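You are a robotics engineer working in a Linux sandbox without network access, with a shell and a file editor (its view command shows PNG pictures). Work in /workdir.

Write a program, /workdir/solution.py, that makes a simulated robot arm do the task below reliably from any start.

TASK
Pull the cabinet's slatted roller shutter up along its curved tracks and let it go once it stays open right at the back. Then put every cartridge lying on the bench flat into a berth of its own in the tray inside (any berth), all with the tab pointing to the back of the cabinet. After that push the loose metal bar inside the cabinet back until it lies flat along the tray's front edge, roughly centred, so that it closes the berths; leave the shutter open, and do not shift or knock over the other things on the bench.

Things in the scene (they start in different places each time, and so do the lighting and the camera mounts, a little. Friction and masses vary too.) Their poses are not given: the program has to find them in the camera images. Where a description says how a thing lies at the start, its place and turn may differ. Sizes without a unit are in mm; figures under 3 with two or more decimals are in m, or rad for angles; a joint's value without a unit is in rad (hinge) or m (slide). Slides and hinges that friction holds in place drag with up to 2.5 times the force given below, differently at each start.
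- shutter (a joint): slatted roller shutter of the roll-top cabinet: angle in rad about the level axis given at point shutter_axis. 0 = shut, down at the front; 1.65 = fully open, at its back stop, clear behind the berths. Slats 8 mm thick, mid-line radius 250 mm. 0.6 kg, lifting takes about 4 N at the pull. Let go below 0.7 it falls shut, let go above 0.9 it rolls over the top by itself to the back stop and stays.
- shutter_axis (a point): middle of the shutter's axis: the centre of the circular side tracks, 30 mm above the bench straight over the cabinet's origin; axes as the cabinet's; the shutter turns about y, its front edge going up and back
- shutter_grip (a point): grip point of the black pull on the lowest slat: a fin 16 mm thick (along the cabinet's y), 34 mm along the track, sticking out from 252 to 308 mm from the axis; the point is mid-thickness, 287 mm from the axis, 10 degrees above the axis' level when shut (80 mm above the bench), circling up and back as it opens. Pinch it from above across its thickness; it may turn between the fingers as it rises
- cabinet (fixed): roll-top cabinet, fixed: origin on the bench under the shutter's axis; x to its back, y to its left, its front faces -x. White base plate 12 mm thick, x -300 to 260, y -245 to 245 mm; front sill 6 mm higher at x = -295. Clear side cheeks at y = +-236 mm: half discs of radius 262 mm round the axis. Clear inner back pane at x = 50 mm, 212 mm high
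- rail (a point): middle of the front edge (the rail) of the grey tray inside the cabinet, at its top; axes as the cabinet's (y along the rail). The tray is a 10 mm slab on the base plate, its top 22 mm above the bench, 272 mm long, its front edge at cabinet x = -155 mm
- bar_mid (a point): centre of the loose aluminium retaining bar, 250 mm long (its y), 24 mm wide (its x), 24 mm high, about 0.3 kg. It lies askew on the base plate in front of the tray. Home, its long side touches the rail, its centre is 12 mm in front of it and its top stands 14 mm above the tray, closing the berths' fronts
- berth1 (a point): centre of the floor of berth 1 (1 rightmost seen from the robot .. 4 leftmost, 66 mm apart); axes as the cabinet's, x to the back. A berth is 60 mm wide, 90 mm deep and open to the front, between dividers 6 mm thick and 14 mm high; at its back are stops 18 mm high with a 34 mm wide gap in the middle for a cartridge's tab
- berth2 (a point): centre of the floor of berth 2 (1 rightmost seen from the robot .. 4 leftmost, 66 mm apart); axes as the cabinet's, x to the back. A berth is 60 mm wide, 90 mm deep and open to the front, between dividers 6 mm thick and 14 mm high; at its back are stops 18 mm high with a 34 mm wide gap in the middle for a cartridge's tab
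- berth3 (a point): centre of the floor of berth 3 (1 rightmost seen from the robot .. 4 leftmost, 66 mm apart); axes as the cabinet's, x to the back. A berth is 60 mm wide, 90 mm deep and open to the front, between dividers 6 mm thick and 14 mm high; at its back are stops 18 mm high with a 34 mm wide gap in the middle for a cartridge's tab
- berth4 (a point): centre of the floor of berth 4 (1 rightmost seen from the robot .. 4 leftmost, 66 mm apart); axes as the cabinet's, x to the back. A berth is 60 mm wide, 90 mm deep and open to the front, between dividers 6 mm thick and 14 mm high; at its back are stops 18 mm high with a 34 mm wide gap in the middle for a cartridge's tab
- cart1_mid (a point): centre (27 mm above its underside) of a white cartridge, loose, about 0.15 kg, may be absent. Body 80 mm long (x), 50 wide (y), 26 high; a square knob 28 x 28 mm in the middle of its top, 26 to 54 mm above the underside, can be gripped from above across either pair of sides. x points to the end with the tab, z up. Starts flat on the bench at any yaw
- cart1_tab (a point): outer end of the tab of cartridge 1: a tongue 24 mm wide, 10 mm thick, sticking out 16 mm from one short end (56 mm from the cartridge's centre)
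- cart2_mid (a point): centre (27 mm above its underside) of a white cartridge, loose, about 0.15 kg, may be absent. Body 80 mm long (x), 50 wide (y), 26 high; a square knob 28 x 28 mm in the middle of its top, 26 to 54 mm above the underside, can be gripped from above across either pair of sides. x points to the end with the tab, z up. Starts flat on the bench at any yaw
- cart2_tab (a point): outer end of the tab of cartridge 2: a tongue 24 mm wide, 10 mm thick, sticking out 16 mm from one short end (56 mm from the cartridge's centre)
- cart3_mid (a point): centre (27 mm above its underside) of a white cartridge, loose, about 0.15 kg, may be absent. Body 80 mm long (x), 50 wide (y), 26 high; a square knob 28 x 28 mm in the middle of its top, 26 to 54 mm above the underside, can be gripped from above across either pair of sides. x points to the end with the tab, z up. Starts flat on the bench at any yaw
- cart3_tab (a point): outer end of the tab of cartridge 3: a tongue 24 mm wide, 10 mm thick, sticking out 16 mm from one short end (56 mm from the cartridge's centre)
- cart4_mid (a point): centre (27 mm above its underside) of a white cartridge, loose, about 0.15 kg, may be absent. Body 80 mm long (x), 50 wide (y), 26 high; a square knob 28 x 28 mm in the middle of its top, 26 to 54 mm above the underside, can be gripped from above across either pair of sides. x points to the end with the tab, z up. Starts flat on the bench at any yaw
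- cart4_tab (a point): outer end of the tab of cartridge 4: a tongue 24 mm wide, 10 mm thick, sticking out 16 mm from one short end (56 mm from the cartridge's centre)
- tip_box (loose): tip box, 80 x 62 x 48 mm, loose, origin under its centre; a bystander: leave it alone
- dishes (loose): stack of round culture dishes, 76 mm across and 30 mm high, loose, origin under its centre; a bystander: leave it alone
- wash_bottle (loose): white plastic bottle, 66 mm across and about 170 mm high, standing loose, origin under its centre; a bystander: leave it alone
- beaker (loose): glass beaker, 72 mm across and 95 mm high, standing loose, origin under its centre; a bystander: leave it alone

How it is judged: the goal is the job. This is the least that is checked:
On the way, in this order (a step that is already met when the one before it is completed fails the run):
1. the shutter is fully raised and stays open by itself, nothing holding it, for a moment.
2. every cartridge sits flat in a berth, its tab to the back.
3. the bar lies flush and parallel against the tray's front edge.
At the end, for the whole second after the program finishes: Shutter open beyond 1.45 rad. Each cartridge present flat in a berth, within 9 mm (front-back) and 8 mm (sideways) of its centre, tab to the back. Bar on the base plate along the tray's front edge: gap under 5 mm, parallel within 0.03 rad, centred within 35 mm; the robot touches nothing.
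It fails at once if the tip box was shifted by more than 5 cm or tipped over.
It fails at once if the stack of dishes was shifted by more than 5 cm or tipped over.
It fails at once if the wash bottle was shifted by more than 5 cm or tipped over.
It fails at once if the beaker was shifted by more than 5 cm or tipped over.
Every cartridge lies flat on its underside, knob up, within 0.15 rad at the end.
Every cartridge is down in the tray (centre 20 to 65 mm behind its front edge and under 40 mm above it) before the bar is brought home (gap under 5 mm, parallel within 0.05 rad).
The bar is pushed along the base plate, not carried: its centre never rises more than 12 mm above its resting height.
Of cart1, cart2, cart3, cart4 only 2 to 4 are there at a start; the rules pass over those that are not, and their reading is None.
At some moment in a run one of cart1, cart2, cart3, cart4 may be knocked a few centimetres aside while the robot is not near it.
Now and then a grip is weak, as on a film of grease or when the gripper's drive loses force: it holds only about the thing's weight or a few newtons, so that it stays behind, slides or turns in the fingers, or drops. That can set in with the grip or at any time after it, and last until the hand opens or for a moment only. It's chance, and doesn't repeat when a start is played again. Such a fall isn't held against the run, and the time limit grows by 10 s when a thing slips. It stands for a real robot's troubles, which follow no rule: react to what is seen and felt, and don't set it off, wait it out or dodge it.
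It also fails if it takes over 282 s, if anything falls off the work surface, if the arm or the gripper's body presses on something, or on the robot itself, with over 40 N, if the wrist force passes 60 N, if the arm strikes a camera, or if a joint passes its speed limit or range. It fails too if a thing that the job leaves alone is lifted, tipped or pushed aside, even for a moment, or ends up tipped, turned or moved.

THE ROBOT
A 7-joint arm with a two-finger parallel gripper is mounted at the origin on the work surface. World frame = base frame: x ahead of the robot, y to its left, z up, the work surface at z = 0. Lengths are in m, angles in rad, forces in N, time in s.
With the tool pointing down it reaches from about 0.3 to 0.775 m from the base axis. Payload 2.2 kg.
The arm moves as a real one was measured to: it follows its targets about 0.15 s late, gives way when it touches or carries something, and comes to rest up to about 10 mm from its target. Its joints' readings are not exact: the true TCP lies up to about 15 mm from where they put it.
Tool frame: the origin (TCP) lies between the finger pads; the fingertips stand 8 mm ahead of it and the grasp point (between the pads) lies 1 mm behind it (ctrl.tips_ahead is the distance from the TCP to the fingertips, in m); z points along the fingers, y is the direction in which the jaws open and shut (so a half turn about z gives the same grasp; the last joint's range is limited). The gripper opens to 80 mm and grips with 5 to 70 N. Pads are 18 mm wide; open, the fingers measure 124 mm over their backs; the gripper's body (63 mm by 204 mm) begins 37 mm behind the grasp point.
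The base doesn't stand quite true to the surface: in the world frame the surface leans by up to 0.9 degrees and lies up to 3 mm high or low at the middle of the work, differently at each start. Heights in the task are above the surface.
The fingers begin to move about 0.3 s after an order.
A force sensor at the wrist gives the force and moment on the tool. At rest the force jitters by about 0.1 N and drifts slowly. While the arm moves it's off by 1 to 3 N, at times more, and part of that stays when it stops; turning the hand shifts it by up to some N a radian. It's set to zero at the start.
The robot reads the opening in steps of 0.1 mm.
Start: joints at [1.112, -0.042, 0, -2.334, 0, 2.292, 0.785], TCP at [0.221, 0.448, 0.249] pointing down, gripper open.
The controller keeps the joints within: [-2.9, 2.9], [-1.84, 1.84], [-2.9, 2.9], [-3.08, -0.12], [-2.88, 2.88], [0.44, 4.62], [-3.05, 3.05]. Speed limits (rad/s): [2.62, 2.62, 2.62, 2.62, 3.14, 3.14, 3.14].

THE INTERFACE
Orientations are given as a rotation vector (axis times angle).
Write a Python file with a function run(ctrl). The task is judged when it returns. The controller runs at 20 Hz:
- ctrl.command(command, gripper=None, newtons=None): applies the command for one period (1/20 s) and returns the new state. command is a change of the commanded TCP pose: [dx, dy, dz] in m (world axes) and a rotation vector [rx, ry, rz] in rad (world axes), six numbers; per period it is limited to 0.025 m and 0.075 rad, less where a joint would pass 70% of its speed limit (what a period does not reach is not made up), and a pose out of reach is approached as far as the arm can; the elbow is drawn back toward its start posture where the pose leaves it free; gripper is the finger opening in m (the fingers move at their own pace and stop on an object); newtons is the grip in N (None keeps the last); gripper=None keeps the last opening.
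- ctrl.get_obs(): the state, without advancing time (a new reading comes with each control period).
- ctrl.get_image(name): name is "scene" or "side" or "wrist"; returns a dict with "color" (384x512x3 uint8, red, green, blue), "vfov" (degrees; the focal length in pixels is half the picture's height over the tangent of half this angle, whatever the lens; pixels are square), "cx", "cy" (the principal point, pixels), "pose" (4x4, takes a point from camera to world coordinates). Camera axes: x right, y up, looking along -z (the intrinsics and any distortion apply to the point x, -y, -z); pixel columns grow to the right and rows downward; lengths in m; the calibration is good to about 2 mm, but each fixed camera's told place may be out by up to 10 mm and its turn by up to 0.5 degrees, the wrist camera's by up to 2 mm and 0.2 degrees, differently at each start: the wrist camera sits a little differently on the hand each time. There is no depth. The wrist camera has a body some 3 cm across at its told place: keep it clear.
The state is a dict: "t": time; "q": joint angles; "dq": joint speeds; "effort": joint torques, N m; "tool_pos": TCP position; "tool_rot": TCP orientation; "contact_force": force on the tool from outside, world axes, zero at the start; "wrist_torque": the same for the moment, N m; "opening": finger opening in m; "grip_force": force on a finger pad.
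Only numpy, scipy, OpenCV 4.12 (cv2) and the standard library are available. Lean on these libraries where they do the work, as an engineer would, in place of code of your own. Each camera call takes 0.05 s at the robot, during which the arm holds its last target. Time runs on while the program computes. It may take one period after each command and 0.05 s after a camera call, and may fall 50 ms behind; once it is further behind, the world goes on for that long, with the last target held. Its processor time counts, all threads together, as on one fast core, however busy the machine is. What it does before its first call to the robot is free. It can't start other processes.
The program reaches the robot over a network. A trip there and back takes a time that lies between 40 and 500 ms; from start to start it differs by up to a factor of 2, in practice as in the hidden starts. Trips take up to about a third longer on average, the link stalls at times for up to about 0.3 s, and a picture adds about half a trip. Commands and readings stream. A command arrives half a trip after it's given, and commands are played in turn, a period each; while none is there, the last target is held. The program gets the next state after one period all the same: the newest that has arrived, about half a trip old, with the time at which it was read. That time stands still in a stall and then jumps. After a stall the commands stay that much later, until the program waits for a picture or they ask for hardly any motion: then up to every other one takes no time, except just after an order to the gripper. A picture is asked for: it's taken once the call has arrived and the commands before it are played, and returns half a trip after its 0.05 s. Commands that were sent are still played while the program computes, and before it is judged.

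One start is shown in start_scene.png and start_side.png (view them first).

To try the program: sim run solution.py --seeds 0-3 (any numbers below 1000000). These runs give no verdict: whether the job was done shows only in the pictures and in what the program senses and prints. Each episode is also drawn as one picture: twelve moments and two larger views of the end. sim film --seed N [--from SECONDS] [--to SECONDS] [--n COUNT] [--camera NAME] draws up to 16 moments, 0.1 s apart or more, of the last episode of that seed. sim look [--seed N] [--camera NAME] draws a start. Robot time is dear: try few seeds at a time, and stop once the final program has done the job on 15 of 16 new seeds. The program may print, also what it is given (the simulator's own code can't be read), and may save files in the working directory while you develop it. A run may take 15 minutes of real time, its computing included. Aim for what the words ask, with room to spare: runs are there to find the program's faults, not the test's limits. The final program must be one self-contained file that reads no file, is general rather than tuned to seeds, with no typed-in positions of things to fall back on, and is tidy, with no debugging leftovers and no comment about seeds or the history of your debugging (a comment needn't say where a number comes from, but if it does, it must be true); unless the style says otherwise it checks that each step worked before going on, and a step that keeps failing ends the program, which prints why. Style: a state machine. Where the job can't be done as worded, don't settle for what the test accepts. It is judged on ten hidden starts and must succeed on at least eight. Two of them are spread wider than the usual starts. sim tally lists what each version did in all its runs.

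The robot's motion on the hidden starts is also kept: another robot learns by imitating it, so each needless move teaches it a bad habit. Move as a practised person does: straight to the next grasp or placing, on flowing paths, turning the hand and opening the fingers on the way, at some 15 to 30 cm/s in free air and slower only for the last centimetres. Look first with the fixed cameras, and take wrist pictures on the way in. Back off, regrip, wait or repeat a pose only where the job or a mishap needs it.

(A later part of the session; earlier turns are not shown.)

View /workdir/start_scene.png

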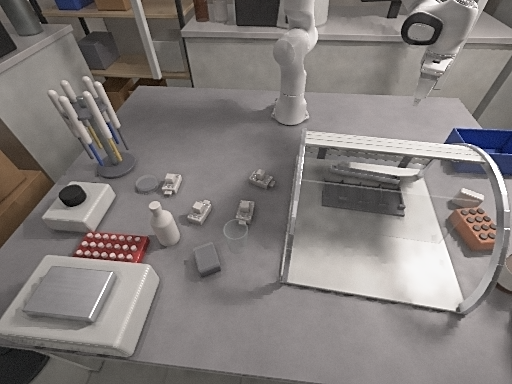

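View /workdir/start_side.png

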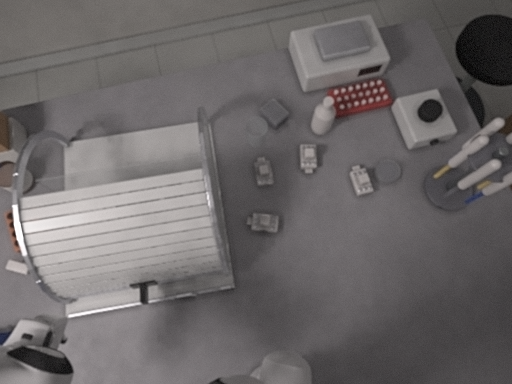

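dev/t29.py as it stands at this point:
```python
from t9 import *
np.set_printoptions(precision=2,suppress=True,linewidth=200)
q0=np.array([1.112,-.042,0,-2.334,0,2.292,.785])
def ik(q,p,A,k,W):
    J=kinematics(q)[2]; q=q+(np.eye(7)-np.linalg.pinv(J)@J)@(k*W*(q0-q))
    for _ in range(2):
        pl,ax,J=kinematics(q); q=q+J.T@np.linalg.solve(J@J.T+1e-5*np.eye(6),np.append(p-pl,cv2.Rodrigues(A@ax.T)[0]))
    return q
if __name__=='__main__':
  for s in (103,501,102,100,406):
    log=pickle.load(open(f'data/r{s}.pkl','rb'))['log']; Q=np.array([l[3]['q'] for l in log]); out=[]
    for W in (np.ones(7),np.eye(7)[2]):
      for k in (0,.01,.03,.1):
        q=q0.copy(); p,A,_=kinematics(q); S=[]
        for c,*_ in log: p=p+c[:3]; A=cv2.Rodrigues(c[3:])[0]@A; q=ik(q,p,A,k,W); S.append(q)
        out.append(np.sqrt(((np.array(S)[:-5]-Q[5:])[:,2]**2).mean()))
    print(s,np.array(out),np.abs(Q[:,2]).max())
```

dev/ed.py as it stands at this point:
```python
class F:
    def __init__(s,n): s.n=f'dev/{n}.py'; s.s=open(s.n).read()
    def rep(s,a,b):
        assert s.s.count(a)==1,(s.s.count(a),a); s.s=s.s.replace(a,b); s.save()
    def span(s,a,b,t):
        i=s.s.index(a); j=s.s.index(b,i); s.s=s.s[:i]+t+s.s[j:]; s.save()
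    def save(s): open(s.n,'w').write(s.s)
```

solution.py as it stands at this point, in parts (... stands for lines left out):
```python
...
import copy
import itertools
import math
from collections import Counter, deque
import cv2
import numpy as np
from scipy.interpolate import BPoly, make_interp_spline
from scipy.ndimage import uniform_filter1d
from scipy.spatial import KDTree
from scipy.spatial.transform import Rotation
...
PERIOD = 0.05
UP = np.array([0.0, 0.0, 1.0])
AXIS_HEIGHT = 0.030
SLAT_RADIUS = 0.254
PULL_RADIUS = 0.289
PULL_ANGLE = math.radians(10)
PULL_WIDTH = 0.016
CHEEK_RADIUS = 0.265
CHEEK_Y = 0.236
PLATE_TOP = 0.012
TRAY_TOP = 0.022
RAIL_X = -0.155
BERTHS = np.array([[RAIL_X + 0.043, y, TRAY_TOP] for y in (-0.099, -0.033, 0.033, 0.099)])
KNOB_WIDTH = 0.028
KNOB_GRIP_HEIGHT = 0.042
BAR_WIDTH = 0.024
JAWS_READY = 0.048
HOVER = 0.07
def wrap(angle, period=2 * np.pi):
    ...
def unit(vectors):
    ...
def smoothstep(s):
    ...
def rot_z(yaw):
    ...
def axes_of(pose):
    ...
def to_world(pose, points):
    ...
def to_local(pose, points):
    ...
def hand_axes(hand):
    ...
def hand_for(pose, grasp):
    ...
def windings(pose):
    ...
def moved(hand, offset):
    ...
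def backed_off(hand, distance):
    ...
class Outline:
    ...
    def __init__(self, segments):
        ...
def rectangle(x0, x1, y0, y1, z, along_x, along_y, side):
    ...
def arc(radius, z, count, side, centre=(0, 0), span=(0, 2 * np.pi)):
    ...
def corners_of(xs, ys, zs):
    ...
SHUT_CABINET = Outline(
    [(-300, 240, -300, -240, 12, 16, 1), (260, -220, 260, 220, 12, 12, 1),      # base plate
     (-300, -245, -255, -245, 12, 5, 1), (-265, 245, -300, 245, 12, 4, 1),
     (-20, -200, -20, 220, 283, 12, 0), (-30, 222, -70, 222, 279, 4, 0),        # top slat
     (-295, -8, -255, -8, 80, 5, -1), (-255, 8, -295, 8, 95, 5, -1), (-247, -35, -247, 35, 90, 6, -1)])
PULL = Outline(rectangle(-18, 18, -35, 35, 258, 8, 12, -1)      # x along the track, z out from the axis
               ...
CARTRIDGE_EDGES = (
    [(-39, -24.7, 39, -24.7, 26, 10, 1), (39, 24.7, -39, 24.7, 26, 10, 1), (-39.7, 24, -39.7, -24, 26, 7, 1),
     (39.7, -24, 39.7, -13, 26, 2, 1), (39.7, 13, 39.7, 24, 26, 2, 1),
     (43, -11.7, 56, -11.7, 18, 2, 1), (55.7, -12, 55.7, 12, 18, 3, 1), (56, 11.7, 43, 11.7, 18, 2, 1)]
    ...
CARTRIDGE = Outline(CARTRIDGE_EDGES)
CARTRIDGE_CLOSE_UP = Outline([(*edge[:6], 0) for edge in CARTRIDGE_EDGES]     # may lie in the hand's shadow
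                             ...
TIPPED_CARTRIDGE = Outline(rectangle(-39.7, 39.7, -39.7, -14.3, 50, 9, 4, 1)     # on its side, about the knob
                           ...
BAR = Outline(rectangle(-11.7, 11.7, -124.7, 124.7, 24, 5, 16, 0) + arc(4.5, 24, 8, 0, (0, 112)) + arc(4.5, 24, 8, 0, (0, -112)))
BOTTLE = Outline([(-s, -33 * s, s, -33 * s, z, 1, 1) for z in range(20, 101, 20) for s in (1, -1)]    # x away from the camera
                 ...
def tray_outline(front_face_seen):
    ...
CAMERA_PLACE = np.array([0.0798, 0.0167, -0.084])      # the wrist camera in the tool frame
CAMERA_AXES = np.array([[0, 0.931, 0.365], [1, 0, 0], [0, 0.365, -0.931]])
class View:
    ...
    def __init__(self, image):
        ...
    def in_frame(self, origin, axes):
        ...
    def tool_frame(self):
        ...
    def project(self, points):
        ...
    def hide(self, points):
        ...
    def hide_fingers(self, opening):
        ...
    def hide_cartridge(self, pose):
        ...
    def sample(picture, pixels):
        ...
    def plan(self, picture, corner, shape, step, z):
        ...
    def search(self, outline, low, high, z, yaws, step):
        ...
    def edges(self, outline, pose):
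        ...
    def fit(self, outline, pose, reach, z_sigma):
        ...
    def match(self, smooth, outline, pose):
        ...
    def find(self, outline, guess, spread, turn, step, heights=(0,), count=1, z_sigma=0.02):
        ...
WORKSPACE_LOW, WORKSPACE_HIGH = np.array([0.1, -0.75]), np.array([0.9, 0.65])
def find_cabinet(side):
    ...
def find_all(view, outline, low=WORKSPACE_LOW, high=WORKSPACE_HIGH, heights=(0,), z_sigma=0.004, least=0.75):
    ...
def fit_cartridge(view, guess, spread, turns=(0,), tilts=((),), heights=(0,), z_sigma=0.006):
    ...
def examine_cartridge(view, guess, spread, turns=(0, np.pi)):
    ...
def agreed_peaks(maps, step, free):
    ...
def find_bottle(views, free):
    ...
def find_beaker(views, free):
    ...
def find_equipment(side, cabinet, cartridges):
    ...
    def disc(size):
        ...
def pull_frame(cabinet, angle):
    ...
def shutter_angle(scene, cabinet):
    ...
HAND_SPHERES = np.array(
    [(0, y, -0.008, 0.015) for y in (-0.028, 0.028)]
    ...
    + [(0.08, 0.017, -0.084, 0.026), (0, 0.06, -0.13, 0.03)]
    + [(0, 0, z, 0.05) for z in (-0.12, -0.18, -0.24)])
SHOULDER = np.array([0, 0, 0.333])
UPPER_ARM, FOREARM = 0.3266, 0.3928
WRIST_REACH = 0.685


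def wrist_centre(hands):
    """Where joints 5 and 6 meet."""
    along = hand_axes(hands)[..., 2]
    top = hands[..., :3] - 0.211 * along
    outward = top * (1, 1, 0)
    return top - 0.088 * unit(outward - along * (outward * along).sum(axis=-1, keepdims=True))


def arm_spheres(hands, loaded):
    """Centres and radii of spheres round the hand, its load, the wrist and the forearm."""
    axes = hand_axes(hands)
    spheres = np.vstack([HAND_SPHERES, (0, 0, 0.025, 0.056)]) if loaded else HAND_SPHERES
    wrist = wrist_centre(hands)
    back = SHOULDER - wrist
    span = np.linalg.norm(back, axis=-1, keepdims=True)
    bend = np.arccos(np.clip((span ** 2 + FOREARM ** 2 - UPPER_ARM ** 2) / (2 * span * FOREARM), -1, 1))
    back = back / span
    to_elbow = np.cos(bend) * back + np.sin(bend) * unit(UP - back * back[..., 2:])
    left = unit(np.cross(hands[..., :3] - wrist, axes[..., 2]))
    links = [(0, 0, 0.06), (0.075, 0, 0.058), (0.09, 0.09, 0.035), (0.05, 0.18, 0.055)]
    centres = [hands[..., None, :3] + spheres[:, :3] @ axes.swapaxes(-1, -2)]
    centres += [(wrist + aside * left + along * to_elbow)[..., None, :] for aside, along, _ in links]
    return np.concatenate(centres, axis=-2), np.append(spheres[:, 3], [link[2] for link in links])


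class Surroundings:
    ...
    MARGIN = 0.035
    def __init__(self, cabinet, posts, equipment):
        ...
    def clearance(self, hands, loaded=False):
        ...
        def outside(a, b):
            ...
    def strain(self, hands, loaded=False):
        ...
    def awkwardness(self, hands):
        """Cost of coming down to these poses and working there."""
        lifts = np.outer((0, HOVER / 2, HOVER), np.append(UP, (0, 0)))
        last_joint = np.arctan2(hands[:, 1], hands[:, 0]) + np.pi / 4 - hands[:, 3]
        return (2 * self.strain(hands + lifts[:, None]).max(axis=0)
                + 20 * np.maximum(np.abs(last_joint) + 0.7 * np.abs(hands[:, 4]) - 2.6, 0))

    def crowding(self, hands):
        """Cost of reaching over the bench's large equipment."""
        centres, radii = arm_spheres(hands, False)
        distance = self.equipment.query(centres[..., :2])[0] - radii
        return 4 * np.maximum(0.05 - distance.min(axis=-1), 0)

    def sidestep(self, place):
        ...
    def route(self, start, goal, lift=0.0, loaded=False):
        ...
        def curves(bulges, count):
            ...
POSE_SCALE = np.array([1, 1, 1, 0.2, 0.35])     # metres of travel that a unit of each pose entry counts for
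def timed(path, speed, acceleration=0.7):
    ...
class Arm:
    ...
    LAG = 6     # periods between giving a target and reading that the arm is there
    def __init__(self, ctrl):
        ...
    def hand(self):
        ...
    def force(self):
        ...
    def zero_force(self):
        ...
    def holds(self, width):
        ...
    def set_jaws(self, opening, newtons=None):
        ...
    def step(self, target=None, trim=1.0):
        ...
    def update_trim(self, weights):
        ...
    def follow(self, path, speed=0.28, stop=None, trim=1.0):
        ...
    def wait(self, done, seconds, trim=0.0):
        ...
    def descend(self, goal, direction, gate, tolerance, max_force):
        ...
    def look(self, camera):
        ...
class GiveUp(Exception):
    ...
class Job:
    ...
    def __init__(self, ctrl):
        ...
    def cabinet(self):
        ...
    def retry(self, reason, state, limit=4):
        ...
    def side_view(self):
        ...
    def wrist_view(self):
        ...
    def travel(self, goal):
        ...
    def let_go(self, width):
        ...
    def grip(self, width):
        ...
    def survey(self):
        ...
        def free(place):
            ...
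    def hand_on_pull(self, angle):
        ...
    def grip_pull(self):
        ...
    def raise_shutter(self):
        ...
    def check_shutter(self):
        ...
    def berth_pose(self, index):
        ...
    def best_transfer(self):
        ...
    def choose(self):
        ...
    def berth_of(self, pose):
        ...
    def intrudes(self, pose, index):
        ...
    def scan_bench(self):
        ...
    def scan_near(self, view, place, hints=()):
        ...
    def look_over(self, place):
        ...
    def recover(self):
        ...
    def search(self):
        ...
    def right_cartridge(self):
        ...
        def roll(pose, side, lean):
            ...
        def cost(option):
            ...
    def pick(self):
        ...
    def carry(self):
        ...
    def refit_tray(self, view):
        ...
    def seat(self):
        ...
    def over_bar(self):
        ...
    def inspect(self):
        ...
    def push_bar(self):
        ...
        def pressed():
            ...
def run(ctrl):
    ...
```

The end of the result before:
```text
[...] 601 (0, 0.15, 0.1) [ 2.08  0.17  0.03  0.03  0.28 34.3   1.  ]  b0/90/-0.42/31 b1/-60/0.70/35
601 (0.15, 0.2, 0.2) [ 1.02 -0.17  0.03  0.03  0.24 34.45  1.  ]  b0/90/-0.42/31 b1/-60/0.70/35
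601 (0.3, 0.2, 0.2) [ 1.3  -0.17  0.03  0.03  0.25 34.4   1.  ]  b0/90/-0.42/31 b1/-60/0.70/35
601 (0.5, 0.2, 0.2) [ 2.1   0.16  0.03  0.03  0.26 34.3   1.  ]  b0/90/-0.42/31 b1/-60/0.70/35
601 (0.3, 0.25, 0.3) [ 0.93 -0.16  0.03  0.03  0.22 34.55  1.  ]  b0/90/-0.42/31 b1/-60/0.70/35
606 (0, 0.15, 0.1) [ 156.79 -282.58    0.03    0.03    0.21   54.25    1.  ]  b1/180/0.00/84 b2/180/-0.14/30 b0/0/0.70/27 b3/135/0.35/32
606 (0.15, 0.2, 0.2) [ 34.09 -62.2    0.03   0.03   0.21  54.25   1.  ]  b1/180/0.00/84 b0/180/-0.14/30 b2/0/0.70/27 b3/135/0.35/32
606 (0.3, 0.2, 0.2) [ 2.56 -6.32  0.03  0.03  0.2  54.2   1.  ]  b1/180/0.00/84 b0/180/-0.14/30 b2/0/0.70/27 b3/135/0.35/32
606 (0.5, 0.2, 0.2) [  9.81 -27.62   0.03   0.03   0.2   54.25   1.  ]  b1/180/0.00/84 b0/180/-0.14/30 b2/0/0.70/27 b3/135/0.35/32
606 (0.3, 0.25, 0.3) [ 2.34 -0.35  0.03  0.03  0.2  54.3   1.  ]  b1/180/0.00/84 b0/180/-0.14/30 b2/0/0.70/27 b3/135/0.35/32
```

```bash
cd /workdir && cat > dev/t32.py <<'E'
from t29 import *
for r in (.32,.42,.52,.62):
  for z in (.06,.14,.22):
    q=np.array([0,0,0,-2.3,0,2.3,.785]); o=''
    for lean in np.arange(0,.91,.05):
        h=np.array([r,0,z,0,lean])
        for _ in range(5): q=ik(q,h[:3],hand_axes(h),0,np.ones(7))
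        if round(lean*20)%3==0:
            J=kinematics(q)[2]; S=np.linalg.svd((J*np.array([1,1,1,.3,.3,.3])[:,None])[np.ix_([1,3,5],[0,4,6])])[1][-1]
            o+=' | %.2f s%3d d%3d q6 %.1f'%(lean,S*1e3,1e3*np.linalg.norm(np.cross(SHOULDER+UPPER_ARM*UP-h[:3],hand_axes(h)[:,2])),q[5])
    print(r,z,o)
E
python dev/t32.py; grep -n -A6 "def strain" dev/c_motion.py; grep -n "singular" dev/c_motion.py
```

```text
0.32 0.06  | 0.00 s 27 d320 q6 3.0 | 0.15 s 20 d226 q6 3.3 | 0.30 s 62 d128 q6 3.6 | 0.45 s 86 d 27 q6 3.9 | 0.60 s 90 d 74 q6 4.2 | 0.75 s 86 d174 q6 4.5 | 0.90 s 81 d270 q6 4.8
0.32 0.14  | 0.00 s 91 d320 q6 2.7 | 0.15 s 55 d238 q6 2.9 | 0.30 s 17 d152 q6 3.1 | 0.45 s 22 d 62 q6 3.4 | 0.60 s 55 d 29 q6 3.8 | 0.75 s 71 d120 q6 4.2 | 0.90 s 75 d208 q6 4.6
0.32 0.22  | 0.00 s127 d320 q6 2.4 | 0.15 s103 d250 q6 2.5 | 0.30 s 79 d175 q6 2.7 | 0.45 s 54 d 96 q6 2.9 | 0.60 s 27 d 15 q6 3.2 | 0.75 s  6 d 65 q6 3.5 | 0.90 s 39 d145 q6 4.0
0.42 0.06  | 0.00 s 56 d420 q6 2.9 | 0.15 s 11 d325 q6 3.1 | 0.30 s 33 d224 q6 3.4 | 0.45 s 71 d117 q6 3.6 | 0.60 s 98 d  8 q6 3.9 | 0.75 s110 d101 q6 4.2 | 0.90 s113 d208 q6 4.4
0.42 0.14  | 0.00 s 98 d420 q6 2.6 | 0.15 s 60 d337 q6 2.9 | 0.30 s 19 d247 q6 3.1 | 0.45 s 20 d152 q6 3.4 | 0.60 s 56 d 53 q6 3.7 | 0.75 s 84 d 46 q6 3.9 | 0.90 s 99 d145 q6 4.2
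0.42 0.22  | 0.00 s132 d420 q6 2.4 | 0.15 s101 d349 q6 2.6 | 0.30 s 68 d271 q6 2.8 | 0.45 s 34 d186 q6 3.1 | 0.60 s  1 d 98 q6 3.3 | 0.75 s 35 d  7 q6 3.6 | 0.90 s 65 d 83 q6 3.9
0.52 0.06  | 0.00 s 86 d520 q6 2.7 | 0.15 s 42 d424 q6 3.0 | 0.30 s  0 d319 q6 3.2 | 0.45 s 41 d207 q6 3.5 | 0.60 s 77 d 90 q6 3.7 | 0.75 s105 d 28 q6 3.9 | 0.90 s122 d146 q6 4.2
0.52 0.14  | 0.00 s116 d520 q6 2.5 | 0.15 s 77 d436 q6 2.8 | 0.30 s 36 d343 q6 3.0 | 0.45 s  4 d242 q6 3.3 | 0.60 s 42 d135 q6 3.5 | 0.75 s 76 d 26 q6 3.8 | 0.90 s102 d 83 q6 4.0
0.52 0.22  | 0.00 s144 d520 q6 2.4 | 0.15 s109 d448 q6 2.6 | 0.30 s 73 d366 q6 2.8 | 0.45 s 36 d277 q6 3.0 | 0.60 s  1 d180 q6 3.3 | 0.75 s 37 d 80 q6 3.5 | 0.90 s 69 d 21 q6 3.8
0.62 0.06  | 0.00 s117 d620 q6 2.6 | 0.15 s 75 d523 q6 2.8 | 0.30 s 32 d415 q6 3.0 | 0.45 s  8 d297 q6 3.3 | 0.60 s 47 d173 q6 3.5 | 0.75 s 80 d 44 q6 3.7 | 0.90 s107 d 84 q6 3.9
0.62 0.14  | 0.00 s140 d620 q6 2.4 | 0.15 s100 d535 q6 2.6 | 0.30 s 60 d438 q6 2.9 | 0.45 s 19 d332 q6 3.1 | 0.60 s 19 d218 q6 3.3 | 0.75 s 55 d 99 q6 3.6 | 0.90 s 86 d 21 q6 3.8
0.62 0.22  | 0.00 s162 d620 q6 2.2 | 0.15 s126 d547 q6 2.5 | 0.30 s 89 d462 q6 2.7 | 0.45 s 50 d367 q6 2.9 | 0.60 s 12 d263 q6 3.2 | 0.75 s 24 d153 q6 3.4 | 0.90 s 58 d 41 q6 3.7
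73:    def strain(self, hands, loaded=False):
74-        """Cost of coming near an obstacle or the limits of reach, in metres of detour."""
75-        cabinet, loose = self.clearances(hands, loaded)
76-        span = np.linalg.norm(wrist_centre(hands) - SHOULDER, axis=-1)
77-        cramped = np.maximum(0.305 - np.linalg.norm(hands[..., :2], axis=-1), 0.26 - span)
78-        # A hand whose axis points back at the raised elbow is near a singularity, where the elbow swings out.
79-        singular = SW * (SD - np.linalg.norm(np.cross(SHOULDER + UPPER_ARM * UP - hands[..., :3], hand_axes(hands)[..., 2]), axis=-1))
78:        # A hand whose axis points back at the raised elbow is near a singularity, where the elbow swings out.
79:        singular = SW * (SD - np.linalg.norm(np.cross(SHOULDER + UPPER_ARM * UP - hands[..., :3], hand_axes(hands)[..., 2]), axis=-1))
80:        excesses = self.MARGIN - cabinet, self.MARGIN - loose, 2 * (0.015 - loose), cramped, span - WRIST_REACH, singular
```

```bash
cd /workdir && cat > dev/e22.py <<'E'
from ed import F
c=F('c_motion')
c.span("        # A hand whose axis points back","        excesses =",'''        # A hand that points further outward than the forearm has passed a singularity, round which the elbow swings out.
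        bend = hand_axes(hands)[..., 2] + toward_elbow(wrist)
        singular = SW * ((bend * unit(wrist * (1, 1, 0))).sum(axis=-1) + SD)
''')
c.rep("        span = np.linalg.norm(wrist_centre(hands) - SHOULDER, axis=-1)\n","        wrist = wrist_centre(hands)\n        span = np.linalg.norm(wrist - SHOULDER, axis=-1)\n")
c.span("    back = SHOULDER - wrist\n","    left = unit(","    to_elbow = toward_elbow(wrist)\n")
c.rep("def arm_spheres(",'''def toward_elbow(wrist):
    back = SHOULDER - wrist
    span = np.linalg.norm(back, axis=-1, keepdims=True)
    bend = np.arccos(np.clip((span ** 2 + FOREARM ** 2 - UPPER_ARM ** 2) / (2 * span * FOREARM), -1, 1))
    back = back / span
    return np.cos(bend) * back + np.sin(bend) * unit(UP - back * back[..., 2:])


def arm_spheres(''')
E
python dev/e22.py; sed -i 's/\[44,601,606,103,406,501,102,43\]/[44,601,606,103,406,501,102,43]/' dev/t31.py; OMP_NUM_THREADS=1 python dev/t31.py "[(.1,0,.2),(.15,0,.2),(.1,.1,.2),(.15,.1,.2),(.25,0,.2)]" | sort -s -n -k1,1 | grep -v q3
```

```text
43 (0.1, 0, 0.2) [ 0.33  0.19  0.    0.01  0.14 54.9   1.  ]  b1/0/0.00/29 b0/0/0.00/130 b3/180/0.00/171 b2/135/0.70/9
43 (0.15, 0, 0.2) [ 0.33  0.19  0.    0.01  0.14 54.9   1.  ]  b1/0/0.00/29 b0/0/0.00/130 b3/180/0.00/171 b2/135/0.70/9
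43 (0.1, 0.1, 0.2) [ 0.33  0.19  0.    0.01  0.14 54.9   1.  ]  b1/0/0.00/29 b0/0/0.00/130 b3/180/0.00/171 b2/135/0.70/9
43 (0.15, 0.1, 0.2) [ 0.33  0.19  0.    0.01  0.14 54.9   1.  ]  b1/0/0.00/29 b0/0/0.00/130 b3/180/0.00/171 b2/135/0.70/9
43 (0.25, 0, 0.2) [ 0.33  0.19  0.    0.01  0.14 54.9   1.  ]  b1/0/0.00/29 b0/0/0.00/130 b3/180/0.00/171 b2/135/0.70/9
44 (0.1, 0, 0.2) [ 0.49  0.18  0.03  0.01  0.15 53.95  1.  ]  b2/180/0.00/181 b1/180/0.00/51 b3/90/0.35/32 b0/-60/0.35/7
44 (0.15, 0, 0.2) [ 0.49  0.18  0.03  0.01  0.15 53.95  1.  ]  b2/180/0.00/181 b1/180/0.00/51 b3/90/0.35/32 b0/-60/0.35/7
44 (0.1, 0.1, 0.2) [ 0.49  0.18  0.03  0.01  0.15 53.95  1.  ]  b2/180/0.00/181 b1/180/0.00/51 b3/90/0.35/32 b0/-60/0.35/7
44 (0.15, 0.1, 0.2) [ 0.49  0.18  0.03  0.01  0.15 53.95  1.  ]  b2/180/0.00/181 b1/180/0.00/51 b3/90/0.35/32 b0/-60/0.35/7
44 (0.25, 0, 0.2) [ 0.49  0.18  0.03  0.01  0.15 53.95  1.  ]  b2/180/0.00/181 b1/180/0.00/51 b3/90/0.35/32 b0/-60/0.35/7
102 (0.1, 0, 0.2) [ 0.64  0.18  0.03  0.03  0.22 31.65  0.  ]  b2/180/-0.07/29 b1/0/0.49/38
102 (0.15, 0, 0.2) [ 0.64  0.18  0.03  0.03  0.22 31.65  0.  ]  b2/180/-0.07/29 b1/0/0.49/38
102 (0.1, 0.1, 0.2) [ 0.58  0.18  0.03  0.03  0.21 31.45  0.  ]  b1/180/-0.07/29 b2/0/0.49/38
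102 (0.15, 0.1, 0.2) [ 0.58  0.18  0.03  0.03  0.21 31.5   0.  ]  b1/180/-0.07/29 b2/0/0.49/38
102 (0.25, 0, 0.2) [ 0.64  0.18  0.03  0.03  0.22 31.65  0.  ]  b2/180/-0.07/29 b1/0/0.49/38
103 (0.1, 0, 0.2) [ 0.79  0.17  0.03  0.04  0.19 54.2   0.  ]  b1/180/0.00/184 b2/0/0.00/34 b0/0/0.00/45 b3/90/0.49/35
103 (0.15, 0, 0.2) [ 0.79  0.17  0.03  0.04  0.19 54.2   0.  ]  b1/180/0.00/184 b2/0/0.00/34 b0/0/0.00/45 b3/90/0.49/35
103 (0.1, 0.1, 0.2) [ 0.79  0.17  0.03  0.04  0.19 54.2   0.  ]  b1/180/0.00/184 b2/0/0.00/34 b0/0/0.00/45 b3/90/0.49/35
103 (0.15, 0.1, 0.2) [ 0.79  0.17  0.03  0.04  0.19 54.2   0.  ]  b1/180/0.00/184 b2/0/0.00/34 b0/0/0.00/45 b3/90/0.49/35
103 (0.25, 0, 0.2) [ 0.79  0.17  0.03  0.04  0.19 54.2   0.  ]  b1/180/0.00/184 b2/0/0.00/34 b0/0/0.00/45 b3/90/0.49/35
406 (0.1, 0, 0.2) [ 0.59  0.18  0.02  0.01  0.19 43.85  0.  ]  b1/0/0.00/129 b0/0/0.00/206 b2/0/0.49/7
406 (0.15, 0, 0.2) [ 0.59  0.18  0.02  0.01  0.19 43.85  0.  ]  b1/0/0.00/129 b0/0/0.00/206 b2/0/0.49/7
406 (0.1, 0.1, 0.2) [ 0.6   0.18  0.02  0.01  0.19 43.85  0.  ]  b1/0/0.00/129 b0/0/0.00/206 b2/0/0.49/7
406 (0.15, 0.1, 0.2) [ 0.58  0.18  0.02  0.01  0.19 43.85  0.  ]  b1/0/0.00/129 b0/0/0.00/206 b2/0/0.49/7
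406 (0.25, 0, 0.2) [ 0.59  0.18  0.02  0.01  0.19 43.85  0.  ]  b1/0/0.00/129 b0/0/0.00/206 b2/0/0.49/7
501 (0.1, 0, 0.2) [ 1.19  0.17  0.02  0.02  0.23 43.7   0.  ]  b2/180/0.14/29 b1/0/0.49/30 b0/180/0.35/19
501 (0.15, 0, 0.2) [ 1.19  0.17  0.02  0.02  0.23 43.7   0.  ]  b2/180/0.14/29 b1/0/0.49/30 b0/180/0.35/19
501 (0.1, 0.1, 0.2) [ 1.29  0.17  0.02  0.02  0.23 43.7   0.  ]  b1/180/0.14/29 b2/0/0.49/30 b0/180/0.35/19
501 (0.15, 0.1, 0.2) [ 1.26  0.17  0.02  0.02  0.23 43.75  0.  ]  b1/180/0.14/29 b2/0/0.49/30 b0/180/0.35/19
501 (0.25, 0, 0.2) [ 1.19  0.17  0.02  0.02  0.23 43.7   0.  ]  b2/180/0.14/29 b1/0/0.49/30 b0/180/0.35/19
601 (0.1, 0, 0.2) [ 1.38 -0.18  0.03  0.03  0.25 34.5   1.  ]  b0/90/-0.42/31 b1/-60/0.70/35
601 (0.15, 0, 0.2) [ 1.38 -0.18  0.03  0.03  0.25 34.5   1.  ]  b0/90/-0.42/31 b1/-60/0.70/35
601 (0.1, 0.1, 0.2) [ 1.38 -0.18  0.03  0.03  0.25 34.5   1.  ]  b0/90/-0.42/31 b1/-60/0.70/35
601 (0.15, 0.1, 0.2) [ 1.38 -0.18  0.03  0.03  0.25 34.5   1.  ]  b0/90/-0.42/31 b1/-60/0.70/35
601 (0.25, 0, 0.2) [ 1.38 -0.18  0.03  0.03  0.25 34.5   1.  ]  b0/90/-0.42/31 b1/-60/0.70/35
606 (0.1, 0, 0.2) [ 2.41 -0.31  0.02  0.02  0.2  54.05  1.  ]  b1/180/0.00/84 b0/180/-0.14/30 b2/0/0.56/22 b3/135/0.35/32
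606 (0.15, 0, 0.2) [ 2.4  -0.32  0.02  0.02  0.2  54.05  1.  ]  b1/180/0.00/84 b0/180/-0.14/30 b2/0/0.56/22 b3/135/0.35/32
606 (0.1, 0.1, 0.2) [ 2.41 -0.31  0.02  0.02  0.2  54.05  1.  ]  b1/180/0.00/84 b0/180/-0.14/30 b2/0/0.56/22 b3/135/0.35/32
606 (0.15, 0.1, 0.2) [ 2.42 -0.28  0.02  0.02  0.2  54.1   1.  ]  b1/180/0.00/84 b0/180/-0.14/30 b3/0/0.56/22 b2/135/0.35/32
606 (0.25, 0, 0.2) [ 2.41 -0.32  0.02  0.02  0.2  54.05  1.  ]  b1/180/0.00/84 b0/180/-0.14/30 b2/0/0.56/22 b3/135/0.35/32
```

```bash
cd /workdir && sed -i "s/1e3\*np.linalg.norm(np.cross(SHOULDER+UPPER_ARM\*UP-h\[:3\],hand_axes(h)\[:,2\]))/1e2*(hand_axes(h)[:,2]+toward_elbow(wrist_centre(h)))[0]/" dev/t32.py; python dev/t32.py; python - <<'E'
import sys; sys.path.insert(0,'dev')
from t29 import *
log=pickle.load(open('data/r103.pkl','rb'))['log']
for l in log:
    o=l[3]
    if 52<o['t']<66 and round(o['t']*20)%10==0: print('%.1f'%o['t'],o['q'],o['tool_pos'],Rotation.from_rotvec(o['tool_rot']).as_matrix()[:,2]@rot_z(math.atan2(o['tool_pos'][1],o['tool_pos'][0])))
E
```

```text
0.32 0.06  | 0.00 s 27 d-32 q6 3.0 | 0.15 s 20 d -7 q6 3.3 | 0.30 s 62 d 21 q6 3.6 | 0.45 s 86 d 52 q6 3.9 | 0.60 s 90 d 82 q6 4.2 | 0.75 s 86 d109 q6 4.5 | 0.90 s 81 d129 q6 4.8
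0.32 0.14  | 0.00 s 91 d-61 q6 2.7 | 0.15 s 55 d-41 q6 2.9 | 0.30 s 17 d-18 q6 3.1 | 0.45 s 22 d  8 q6 3.4 | 0.60 s 55 d 41 q6 3.8 | 0.75 s 71 d 76 q6 4.2 | 0.90 s 75 d108 q6 4.6
0.32 0.22  | 0.00 s127 d-83 q6 2.4 | 0.15 s103 d-67 q6 2.5 | 0.30 s 79 d-51 q6 2.7 | 0.45 s 54 d-33 q6 2.9 | 0.60 s 27 d-13 q6 3.2 | 0.75 s  6 d 13 q6 3.5 | 0.90 s 39 d 50 q6 4.0
0.42 0.06  | 0.00 s 56 d-45 q6 2.9 | 0.15 s 11 d-22 q6 3.1 | 0.30 s 33 d  2 q6 3.4 | 0.45 s 71 d 28 q6 3.6 | 0.60 s 98 d 53 q6 3.9 | 0.75 s110 d 77 q6 4.2 | 0.90 s113 d 97 q6 4.4
0.42 0.14  | 0.00 s 98 d-64 q6 2.6 | 0.15 s 60 d-44 q6 2.9 | 0.30 s 19 d-22 q6 3.1 | 0.45 s 20 d  1 q6 3.4 | 0.60 s 56 d 26 q6 3.7 | 0.75 s 84 d 52 q6 3.9 | 0.90 s 99 d 77 q6 4.2
0.42 0.22  | 0.00 s132 d-81 q6 2.4 | 0.15 s101 d-63 q6 2.6 | 0.30 s 68 d-44 q6 2.8 | 0.45 s 34 d-24 q6 3.1 | 0.60 s  1 d -3 q6 3.3 | 0.75 s 35 d 20 q6 3.6 | 0.90 s 65 d 44 q6 3.9
0.52 0.06  | 0.00 s 86 d-58 q6 2.7 | 0.15 s 42 d-36 q6 3.0 | 0.30 s  0 d-13 q6 3.2 | 0.45 s 41 d  8 q6 3.5 | 0.60 s 77 d 31 q6 3.7 | 0.75 s105 d 52 q6 3.9 | 0.90 s122 d 71 q6 4.2
0.52 0.14  | 0.00 s116 d-72 q6 2.5 | 0.15 s 77 d-51 q6 2.8 | 0.30 s 36 d-30 q6 3.0 | 0.45 s  4 d -8 q6 3.3 | 0.60 s 42 d 13 q6 3.5 | 0.75 s 76 d 34 q6 3.8 | 0.90 s102 d 55 q6 4.0
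0.52 0.22  | 0.00 s144 d-84 q6 2.4 | 0.15 s109 d-65 q6 2.6 | 0.30 s 73 d-46 q6 2.8 | 0.45 s 36 d-26 q6 3.0 | 0.60 s  1 d -6 q6 3.3 | 0.75 s 37 d 13 q6 3.5 | 0.90 s 69 d 34 q6 3.8
0.62 0.06  | 0.00 s117 d-71 q6 2.6 | 0.15 s 75 d-50 q6 2.8 | 0.30 s 32 d-29 q6 3.0 | 0.45 s  8 d -8 q6 3.3 | 0.60 s 47 d 12 q6 3.5 | 0.75 s 80 d 31 q6 3.7 | 0.90 s107 d 48 q6 3.9
0.62 0.14  | 0.00 s140 d-81 q6 2.4 | 0.15 s100 d-61 q6 2.6 | 0.30 s 60 d-41 q6 2.9 | 0.45 s 19 d-20 q6 3.1 | 0.60 s 19 d  0 q6 3.3 | 0.75 s 55 d 18 q6 3.6 | 0.90 s 86 d 36 q6 3.8
0.62 0.22  | 0.00 s162 d-89 q6 2.2 | 0.15 s126 d-71 q6 2.5 | 0.30 s 89 d-52 q6 2.7 | 0.45 s 50 d-33 q6 2.9 | 0.60 s 12 d-14 q6 3.2 | 0.75 s 24 d  4 q6 3.4 | 0.90 s 58 d 21 q6 3.7
52.5 [ 0.31  0.03  0.05 -2.48 -0.12  2.69  1.11] [0.48 0.18 0.19] [ 0.19 -0.05 -0.98]
53.0 [ 0.28 -0.3  -0.16 -2.78 -0.05  2.79  0.64] [0.43 0.06 0.23] [ 0.3   0.03 -0.95]
53.5 [ 0.53 -0.33 -0.73 -2.88  0.19  2.99 -0.06] [ 0.42 -0.05  0.2 ] [ 0.37  0.21 -0.91]
54.0 [ 1.12 -0.35 -1.42 -2.85  0.31  3.16 -0.42] [ 0.42 -0.09  0.15] [ 0.38  0.28 -0.88]
54.5 [ 1.47 -0.51 -1.83 -2.81  0.31  3.28 -0.58] [ 0.42 -0.09  0.11] [ 0.38  0.35 -0.86]
55.0 [ 1.57 -0.55 -1.93 -2.8   0.31  3.33 -0.61] [ 0.42 -0.09  0.09] [ 0.38  0.34 -0.86]
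55.5 [ 1.68 -0.68 -2.07 -2.76  0.31  3.39 -0.69] [ 0.42 -0.09  0.06] [ 0.38  0.37 -0.85]
56.0 [ 1.72 -0.75 -2.12 -2.73  0.33  3.43 -0.74] [ 0.43 -0.08  0.04] [ 0.38  0.38 -0.84]
56.5 [ 1.73 -0.76 -2.12 -2.73  0.35  3.44 -0.77] [ 0.43 -0.09  0.04] [ 0.38  0.38 -0.84]
57.0 [ 1.71 -0.75 -2.07 -2.73  0.39  3.44 -0.77] [ 0.43 -0.08  0.05] [ 0.41  0.38 -0.83]
57.5 [ 1.21 -0.47 -1.54 -2.8   0.43  3.14 -0.68] [ 0.43 -0.09  0.15] [ 0.4   0.39 -0.83]
58.0 [ 0.55 -0.41 -0.87 -2.84  0.27  2.84 -0.47] [ 0.41 -0.08  0.21] [ 0.31  0.34 -0.89]
58.5 [ 0.27 -0.6  -0.29 -2.9   0.13  2.61 -0.01] [0.38 0.03 0.27] [ 0.29  0.21 -0.93]
59.0 [ 0.36 -0.35  0.01 -2.86  0.21  2.86  0.41] [0.39 0.15 0.23] [ 0.36  0.06 -0.93]
59.5 [ 0.17 -0.01  0.27 -2.65 -0.36  3.05  1.21] [0.44 0.23 0.19] [ 0.39 -0.05 -0.92]
60.0 [ 0.37  0.2   0.09 -2.41 -0.99  3.03  1.97] [0.47 0.29 0.17] [ 0.44 -0.12 -0.89]
60.5 [ 0.63  0.43 -0.07 -2.12 -1.16  2.92  2.39] [0.52 0.36 0.13] [ 0.46 -0.25 -0.85]
61.0 [ 0.66  0.45 -0.11 -2.1  -1.17  2.92  2.41] [0.52 0.36 0.13] [ 0.47 -0.26 -0.85]
61.5 [ 0.73  0.52 -0.18 -2.07 -1.23  2.94  2.5 ] [0.52 0.36 0.1 ] [ 0.45 -0.28 -0.85]
62.0 [ 0.79  0.58 -0.25 -2.04 -1.28  2.99  2.57] [0.52 0.36 0.08] [ 0.46 -0.28 -0.84]
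62.0 [ 0.79  0.59 -0.26 -2.04 -1.28  2.99  2.58] [0.52 0.36 0.08] [ 0.46 -0.28 -0.84]
62.5 [ 0.83  0.6  -0.3  -2.03 -1.29  3.02  2.59] [0.52 0.36 0.08] [ 0.47 -0.27 -0.84]
63.0 [ 0.84  0.61 -0.31 -2.03 -1.29  3.03  2.6 ] [0.52 0.36 0.07] [ 0.47 -0.27 -0.84]
63.5 [ 0.71  0.44 -0.2  -2.19 -0.98  3.01  2.22] [0.51 0.33 0.11] [ 0.42 -0.21 -0.88]
64.0 [ 0.35  0.22  0.18 -2.29 -0.26  2.68  1.49] [0.49 0.29 0.17] [ 0.18 -0.08 -0.98]
65.5 [ 0.3   0.13  0.21 -2.31 -0.05  2.47  1.27] [0.46 0.26 0.19] [ 0.03 -0.   -1.  ]
66.0 [ 0.33  0.17  0.19 -2.49 -0.05  2.65  1.27] [0.4  0.24 0.12] [-0.01  0.01 -1.  ]
```

```bash
cd /workdir && OMP_NUM_THREADS=1 python dev/t31.py "[(.08,.25,.2),(.15,.25,.2),(.08,.35,.2),(.15,.35,.2),(.12,.35,.3),(.07,.5,.3)]" | sort -s -n -k1,1 | grep -v "q3\|^4[34] "
```

```text
102 (0.08, 0.25, 0.2) [ 0.51  0.18  0.03  0.03  0.21 31.4   0.  ]  b1/180/-0.07/29 b2/0/0.42/26
102 (0.15, 0.25, 0.2) [ 0.51  0.18  0.03  0.03  0.21 31.7   0.  ]  b1/180/-0.07/29 b3/0/0.42/26
102 (0.08, 0.35, 0.2) [ 0.54  0.18  0.03  0.03  0.2  31.7   0.  ]  b1/180/-0.07/29 b3/0/0.42/26
102 (0.15, 0.35, 0.2) [ 0.53  0.18  0.03  0.03  0.2  31.65  0.  ]  b1/180/-0.07/29 b3/0/0.42/26
102 (0.12, 0.35, 0.3) [ 0.57  0.18  0.03  0.03  0.21 31.65  0.  ]  b1/180/-0.07/29 b3/0/0.42/26
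102 (0.07, 0.5, 0.3) [ 0.63  0.18  0.03  0.03  0.21 31.7   0.  ]  b1/180/-0.07/29 b3/0/0.42/26
103 (0.08, 0.25, 0.2) [ 0.79  0.17  0.03  0.04  0.19 54.2   0.  ]  b1/180/0.00/184 b2/0/0.00/34 b0/0/0.00/45 b3/90/0.49/35
103 (0.15, 0.25, 0.2) [ 0.79  0.17  0.03  0.04  0.19 54.2   0.  ]  b1/180/0.00/184 b2/0/0.00/34 b0/0/0.00/45 b3/90/0.49/35
103 (0.08, 0.35, 0.2) [ 0.79  0.17  0.03  0.04  0.19 54.2   0.  ]  b1/180/0.00/184 b2/0/0.00/34 b0/0/0.00/45 b3/90/0.49/35
103 (0.15, 0.35, 0.2) [ 0.79  0.17  0.03  0.04  0.19 54.2   0.  ]  b1/180/0.00/184 b2/0/0.00/34 b0/0/0.00/45 b3/90/0.49/35
103 (0.12, 0.35, 0.3) [ 0.79  0.17  0.03  0.04  0.19 54.2   0.  ]  b1/180/0.00/184 b2/0/0.00/34 b0/0/0.00/45 b3/90/0.49/35
103 (0.07, 0.5, 0.3) [ 0.72  0.17  0.03  0.03  0.19 54.15  0.  ]  b1/180/0.00/184 b2/0/0.00/34 b0/0/0.00/45 b3/90/0.42/28
406 (0.08, 0.25, 0.2) [ 0.53  0.17  0.03  0.03  0.17 43.9   1.  ]  b1/0/0.00/129 b2/0/0.00/206 b0/-30/0.42/33
406 (0.15, 0.25, 0.2) [ 0.53  0.17  0.03  0.03  0.17 43.9   1.  ]  b1/0/0.00/129 b2/0/0.00/206 b0/-30/0.42/33
406 (0.08, 0.35, 0.2) [ 0.53  0.05  0.03  0.03  0.17 44.    1.  ]  b1/0/0.00/129 b2/0/0.00/206 b0/-75/0.42/26
406 (0.15, 0.35, 0.2) [ 0.53  0.05  0.03  0.03  0.17 44.    1.  ]  b1/0/0.00/129 b2/0/0.00/206 b0/-75/0.42/26
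406 (0.12, 0.35, 0.3) [ 0.53  0.06  0.03  0.03  0.17 44.    1.  ]  b1/0/0.00/129 b2/0/0.00/206 b0/-75/0.42/26
406 (0.07, 0.5, 0.3) [ 0.46  0.07  0.03  0.03  0.16 44.25  1.  ]  b1/0/0.00/206 b2/0/0.00/129 b0/-75/0.42/26
501 (0.08, 0.25, 0.2) [ 0.98  0.17  0.02  0.02  0.21 43.7   0.  ]  b1/180/0.14/29 b2/0/0.42/25 b0/180/0.35/19
501 (0.15, 0.25, 0.2) [ 0.94  0.16  0.02  0.02  0.19 43.7   0.  ]  b1/180/0.14/29 b2/0/0.35/21 b0/180/0.35/19
501 (0.08, 0.35, 0.2) [ 0.84  0.17  0.02  0.02  0.2  43.65  0.  ]  b1/180/0.14/29 b2/0/0.35/21 b0/180/0.35/19
501 (0.15, 0.35, 0.2) [ 0.75  0.17  0.02  0.02  0.19 43.6   0.  ]  b1/180/0.14/29 b2/0/0.28/17 b0/180/0.35/19
501 (0.12, 0.35, 0.3) [ 0.72  0.17  0.02  0.02  0.18 43.55  0.  ]  b1/180/0.14/29 b2/0/0.28/17 b0/180/0.35/19
501 (0.07, 0.5, 0.3) [ 0.51  0.17  0.02  0.02  0.18 43.6   0.  ]  b1/180/0.14/29 b2/0/0.28/17 b0/180/0.35/19
601 (0.08, 0.25, 0.2) [ 1.38 -0.18  0.03  0.03  0.25 34.5   1.  ]  b0/90/-0.42/31 b1/-60/0.70/35
601 (0.15, 0.25, 0.2) [ 1.38 -0.18  0.03  0.03  0.25 34.5   1.  ]  b0/90/-0.42/31 b1/-60/0.70/35
601 (0.08, 0.35, 0.2) [ 2.1   0.15  0.03  0.03  0.26 34.4   1.  ]  b0/90/-0.42/31 b1/-60/0.70/35
601 (0.15, 0.35, 0.2) [ 0.88 -0.11  0.03  0.03  0.23 34.25  1.  ]  b0/90/-0.42/31 b1/-60/0.63/28
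601 (0.12, 0.35, 0.3) [ 0.96 -0.16  0.03  0.03  0.21 34.55  1.  ]  b0/90/-0.42/31 b1/-60/0.70/35
601 (0.07, 0.5, 0.3) [ 0.64 -0.09  0.03  0.03  0.2  34.4   1.  ]  b0/90/-0.42/31 b1/-60/0.63/28
606 (0.08, 0.25, 0.2) [ 1.31  0.18  0.02  0.02  0.2  54.15  1.  ]  b1/180/0.00/84 b0/180/-0.14/30 b3/0/0.56/22 b2/135/0.35/32
606 (0.15, 0.25, 0.2) [ 1.13  0.18  0.02  0.02  0.19 54.05  1.  ]  b1/180/0.00/84 b0/180/-0.14/30 b3/0/0.49/17 b2/135/0.35/32
606 (0.08, 0.35, 0.2) [ 0.52  0.18  0.02  0.02  0.19 54.05  1.  ]  b1/180/0.00/84 b0/180/-0.14/30 b3/0/0.49/17 b2/135/0.35/32
606 (0.15, 0.35, 0.2) [ 1.    0.14  0.03  0.03  0.21 54.5   2.  ]  b1/180/0.00/84 b2/180/-0.14/30 b0/-45/0.49/30 b3/135/0.35/32
606 (0.12, 0.35, 0.3) [ 0.69  0.18  0.02  0.02  0.21 54.2   1.  ]  b1/180/0.00/84 b0/180/-0.14/30 b3/0/0.49/17 b2/135/0.35/32
606 (0.07, 0.5, 0.3) [ 0.59  0.18  0.02  0.02  0.2  54.65  1.  ]  b0/180/0.00/84 b2/180/-0.14/30 b3/0/0.49/17 b1/135/0.35/32
```

```bash
cd /workdir && cat > dev/t33.py <<'E'
from t29 import *
H=[];W=[];Q=[]
for s in (103,501,102,100,406,403,5,6,7,44,33,0,300,28,4,16):
    for l in pickle.load(open(f'data/r{s}.pkl','rb'))['log'][::3]:
        o=l[3]; A=Rotation.from_rotvec(o['tool_rot']).as_matrix(); q=o['q']; h=np.array([*o['tool_pos'],math.atan2(A[0,1],-A[1,1]),math.asin(A[2,0])])
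        if abs(h[4])>.25 and abs(q[2])<1: H.append(h); Q.append(q); W.append(h[:3]-.211*A[:,2]-.088*(A@rot_z(np.pi/4-q[6]))[:,0])
H,W,Q=map(np.array,(H,W,Q)); A=hand_axes(H); al=A[...,2]; top=H[:,:3]-.211*al; w0=wrist_centre(H); print(len(H))
pc=lambda x:np.percentile(np.abs(x),(50,90,98))
print('old',pc(np.linalg.norm(w0-W,axis=1)*1e3),pc(wrap(np.arctan2(H[:,1],H[:,0])+np.pi/4-H[:,3]-Q[:,6])))
rad=unit(top*(1,1,0))
for name,ax in [('b%.1f'%b,-toward_elbow(w0)+b*rad) for b in (-.2,-.1,0,.1,.2,.4)]+[('c%.1f'%c,c*rad-UP) for c in (.7,.8,.9,1,1.2,1.5)]:
    out=unit(ax-al*(ax*al).sum(-1,keepdims=True)); loc=np.einsum('ni,nij->nj',out,A)
    print(name,pc(np.linalg.norm(top-.088*out-W,axis=1)*1e3),pc(wrap(np.pi/4-np.arctan2(loc[:,1],loc[:,0])-Q[:,6])))
E
python dev/t33.py
```

```text
2072
old [17.44 45.81 85.41] [0.28 0.69 1.3 ]
b-0.2 [  4.77  25.65 175.37] [0.05 0.29 2.95]
b-0.1 [  4.73  15.62 175.07] [0.04 0.15 2.92]
b0.0 [  5.01  15.76 174.66] [0.05 0.16 2.88]
b0.1 [  6.61  17.94 174.1 ] [0.07 0.19 2.83]
b0.2 [  7.67  19.49 173.22] [0.08 0.22 2.77]
b0.4 [  9.36  26.56 169.27] [0.1  0.32 2.58]
c0.7 [ 12.84  46.51 157.04] [0.14 0.54 2.2 ]
c0.8 [ 10.64  37.89 148.49] [0.11 0.44 2.01]
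c0.9 [  9.13  32.31 128.45] [0.09 0.37 1.65]
c1.0 [  8.24  28.25 107.  ] [0.08 0.33 1.32]
c1.2 [ 8.45 27.04 71.11] [0.09 0.31 0.85]
c1.5 [ 9.06 31.6  64.8 ] [0.1  0.36 0.76]
```

```bash
cd /workdir && cat > dev/e23.py <<'E'
from ed import F
c=F('c_motion')
c.span("def wrist_centre(","def toward_elbow(","")
c.rep("def arm_spheres(",'''def wrist_centre(hands):
    """Where joints 5 and 6 meet: off the hand's axis, on the side from which the forearm comes."""
    along = hand_axes(hands)[..., 2]
    top = hands[..., :3] - 0.211 * along
    sideways = unit(np.cross(along, top * (1, 1, 0)))
    inward = np.cross(along, sideways)
    forearm = toward_elbow(top + 0.088 * inward)
    shares = [(forearm * axis).sum(axis=-1, keepdims=True) for axis in (inward, sideways)]
    return top + 0.088 * unit(np.maximum(shares[0], 0.12) * inward + shares[1] * sideways)


def last_joint(hands):
    upright = np.arctan2(hands[:, 1], hands[:, 0]) + np.pi / 4 - hands[:, 3]
    x, y, _ = np.einsum("ni,nij->jn", hands[:, :3] - wrist_centre(hands), hand_axes(hands))
    return upright + wrap(np.pi / 4 - np.arctan2(y, x) - upright)


def arm_spheres(''')
c.span("        last_joint = np.arctan2","    def crowding(","        return 2 * self.strain(hands + lifts[:, None]).max(axis=0) + 20 * np.maximum(np.abs(last_joint(hands)) - 2.6, 0)\n\n")
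E
python dev/e23.py; sed -i '/^rad=/,$d' dev/t33.py; echo "print(pc(wrap(last_joint(H)-Q[:,6])))" >> dev/t33.py; python dev/t33.py; OMP_NUM_THREADS=1 python dev/t31.py "[(.08,.35,.3),(.07,.45,.3),(.07,.5,.3)]" | sort -s -n -k1,1 | grep -v "q3"; OMP_NUM_THREADS=1 python dev/t30.py "[(.08,.35,.3),(.07,.45,.3),(.07,.5,.3)]"
```

```text
2072
old [  5.01  15.76 103.91] [0.28 0.69 1.3 ]
[0.05 0.16 1.26]
43 (0.08, 0.35, 0.3) [ 0.35  0.19  0.02  0.01  0.15 54.65  1.  ]  b2/0/0.00/130 b1/180/0.00/171 b0/0/0.00/29 b3/120/0.70/10
43 (0.07, 0.45, 0.3) [ 0.35  0.19  0.02  0.01  0.15 54.65  1.  ]  b2/0/0.00/130 b1/180/0.00/171 b0/0/0.00/29 b3/120/0.70/10
43 (0.07, 0.5, 0.3) [ 0.35  0.19  0.02  0.01  0.15 54.6   1.  ]  b1/0/0.00/130 b2/180/0.00/171 b0/0/0.00/29 b3/120/0.70/10
44 (0.08, 0.35, 0.3) [ 0.44  0.18  0.01  0.01  0.15 53.6   1.  ]  b0/180/0.00/181 b1/180/0.00/51 b3/90/0.42/30 b2/210/0.49/14
44 (0.07, 0.45, 0.3) [ 0.44  0.18  0.01  0.01  0.15 53.6   1.  ]  b0/180/0.00/181 b1/180/0.00/51 b3/90/0.42/30 b2/210/0.49/14
44 (0.07, 0.5, 0.3) [ 0.44  0.18  0.01  0.01  0.15 53.6   1.  ]  b0/180/0.00/181 b1/180/0.00/51 b3/90/0.42/30 b2/210/0.49/14
102 (0.08, 0.35, 0.3) [ 0.6   0.18  0.03  0.03  0.21 31.55  0.  ]  b1/180/-0.07/29 b2/0/0.49/29
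102 (0.07, 0.45, 0.3) [ 0.56  0.18  0.03  0.03  0.2  31.85  0.  ]  b1/180/-0.07/29 b3/0/0.49/29
102 (0.07, 0.5, 0.3) [ 0.64  0.18  0.03  0.03  0.2  31.85  0.  ]  b1/180/-0.07/29 b3/0/0.49/29
103 (0.08, 0.35, 0.3) [ 0.49  0.17  0.03  0.03  0.19 53.85  0.  ]  b1/180/0.00/184 b2/0/0.00/34 b0/0/0.00/45 b3/-90/-0.42/27
103 (0.07, 0.45, 0.3) [ 0.49  0.17  0.03  0.03  0.19 53.85  0.  ]  b1/180/0.00/184 b2/0/0.00/34 b0/0/0.00/45 b3/-90/-0.42/27
103 (0.07, 0.5, 0.3) [ 0.49  0.17  0.03  0.03  0.19 53.85  0.  ]  b1/180/0.00/184 b2/0/0.00/34 b0/0/0.00/45 b3/-90/-0.42/27
406 (0.08, 0.35, 0.3) [ 0.54  0.17  0.03  0.03  0.17 43.95  1.  ]  b1/0/0.00/129 b2/0/0.00/206 b0/-45/0.42/25
406 (0.07, 0.45, 0.3) [ 0.54  0.17  0.03  0.03  0.16 43.95  1.  ]  b1/0/0.00/129 b2/0/0.00/206 b0/-45/0.42/25
406 (0.07, 0.5, 0.3) [ 0.54  0.17  0.03  0.03  0.17 43.95  1.  ]  b1/0/0.00/129 b2/0/0.00/206 b0/-45/0.42/25
501 (0.08, 0.35, 0.3) [ 0.91  0.18  0.03  0.02  0.19 43.7   0.  ]  b1/180/0.21/35 b2/0/0.35/21 b0/180/0.35/19
501 (0.07, 0.45, 0.3) [ 0.69  0.17  0.03  0.02  0.18 44.25  0.  ]  b2/180/0.21/35 b3/0/0.35/21 b1/180/0.35/19
501 (0.07, 0.5, 0.3) [ 0.56  0.17  0.03  0.02  0.19 44.3   0.  ]  b2/180/0.21/35 b3/0/0.35/21 b1/180/0.35/19
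601 (0.08, 0.35, 0.3) [ 0.42  0.18  0.02  0.01  0.18 33.3   1.  ]  b0/90/0.07/4 b3/30/0.35/11
601 (0.07, 0.45, 0.3) [ 0.44  0.18  0.02  0.01  0.18 33.3   1.  ]  b0/90/0.07/4 b3/30/0.35/11
601 (0.07, 0.5, 0.3) [ 0.45  0.18  0.02  0.01  0.18 33.25  1.  ]  b0/90/0.07/4 b3/30/0.28/4
606 (0.08, 0.35, 0.3) [ 0.58  0.18  0.02  0.02  0.19 54.35  1.  ]  b1/180/0.00/84 b0/180/-0.14/30 b3/0/0.56/16 b2/135/0.42/31
606 (0.07, 0.45, 0.3) [ 0.6   0.18  0.02  0.02  0.19 54.45  1.  ]  b1/180/0.00/84 b0/180/-0.14/30 b3/0/0.56/16 b2/135/0.42/31
606 (0.07, 0.5, 0.3) [ 0.85  0.17  0.02  0.02  0.21 54.9   1.  ]  b0/180/0.00/84 b2/180/-0.14/30 b3/0/0.56/16 b1/135/0.42/31
(0.08, 0.35, 0.3) q3 [0.6 0.6 0.6 0.7 0.7 0.8 0.8 0.9] n>1.2 0 lim [0.164 0.168 0.169] clr [0.014 0.014 0.014] pick [0.008 0.009 0.01 ] z0.173 t45.5 c7
(0.07, 0.45, 0.3) q3 [0.6 0.6 0.6 0.7 0.7 0.8 0.8 0.9] n>1.2 0 lim [0.164 0.168 0.168] clr [0.014 0.014 0.014] pick [0.008 0.009 0.01 ] z0.174 t45.5 c7
(0.07, 0.5, 0.3) q3 [0.5 0.6 0.6 0.6 0.6 0.8 0.8 0.8] n>1.2 0 lim [0.164 0.168 0.17 ] clr [0.014 0.014 0.014] pick [0.008 0.009 0.01 ] z0.173 t45.5 c7
```

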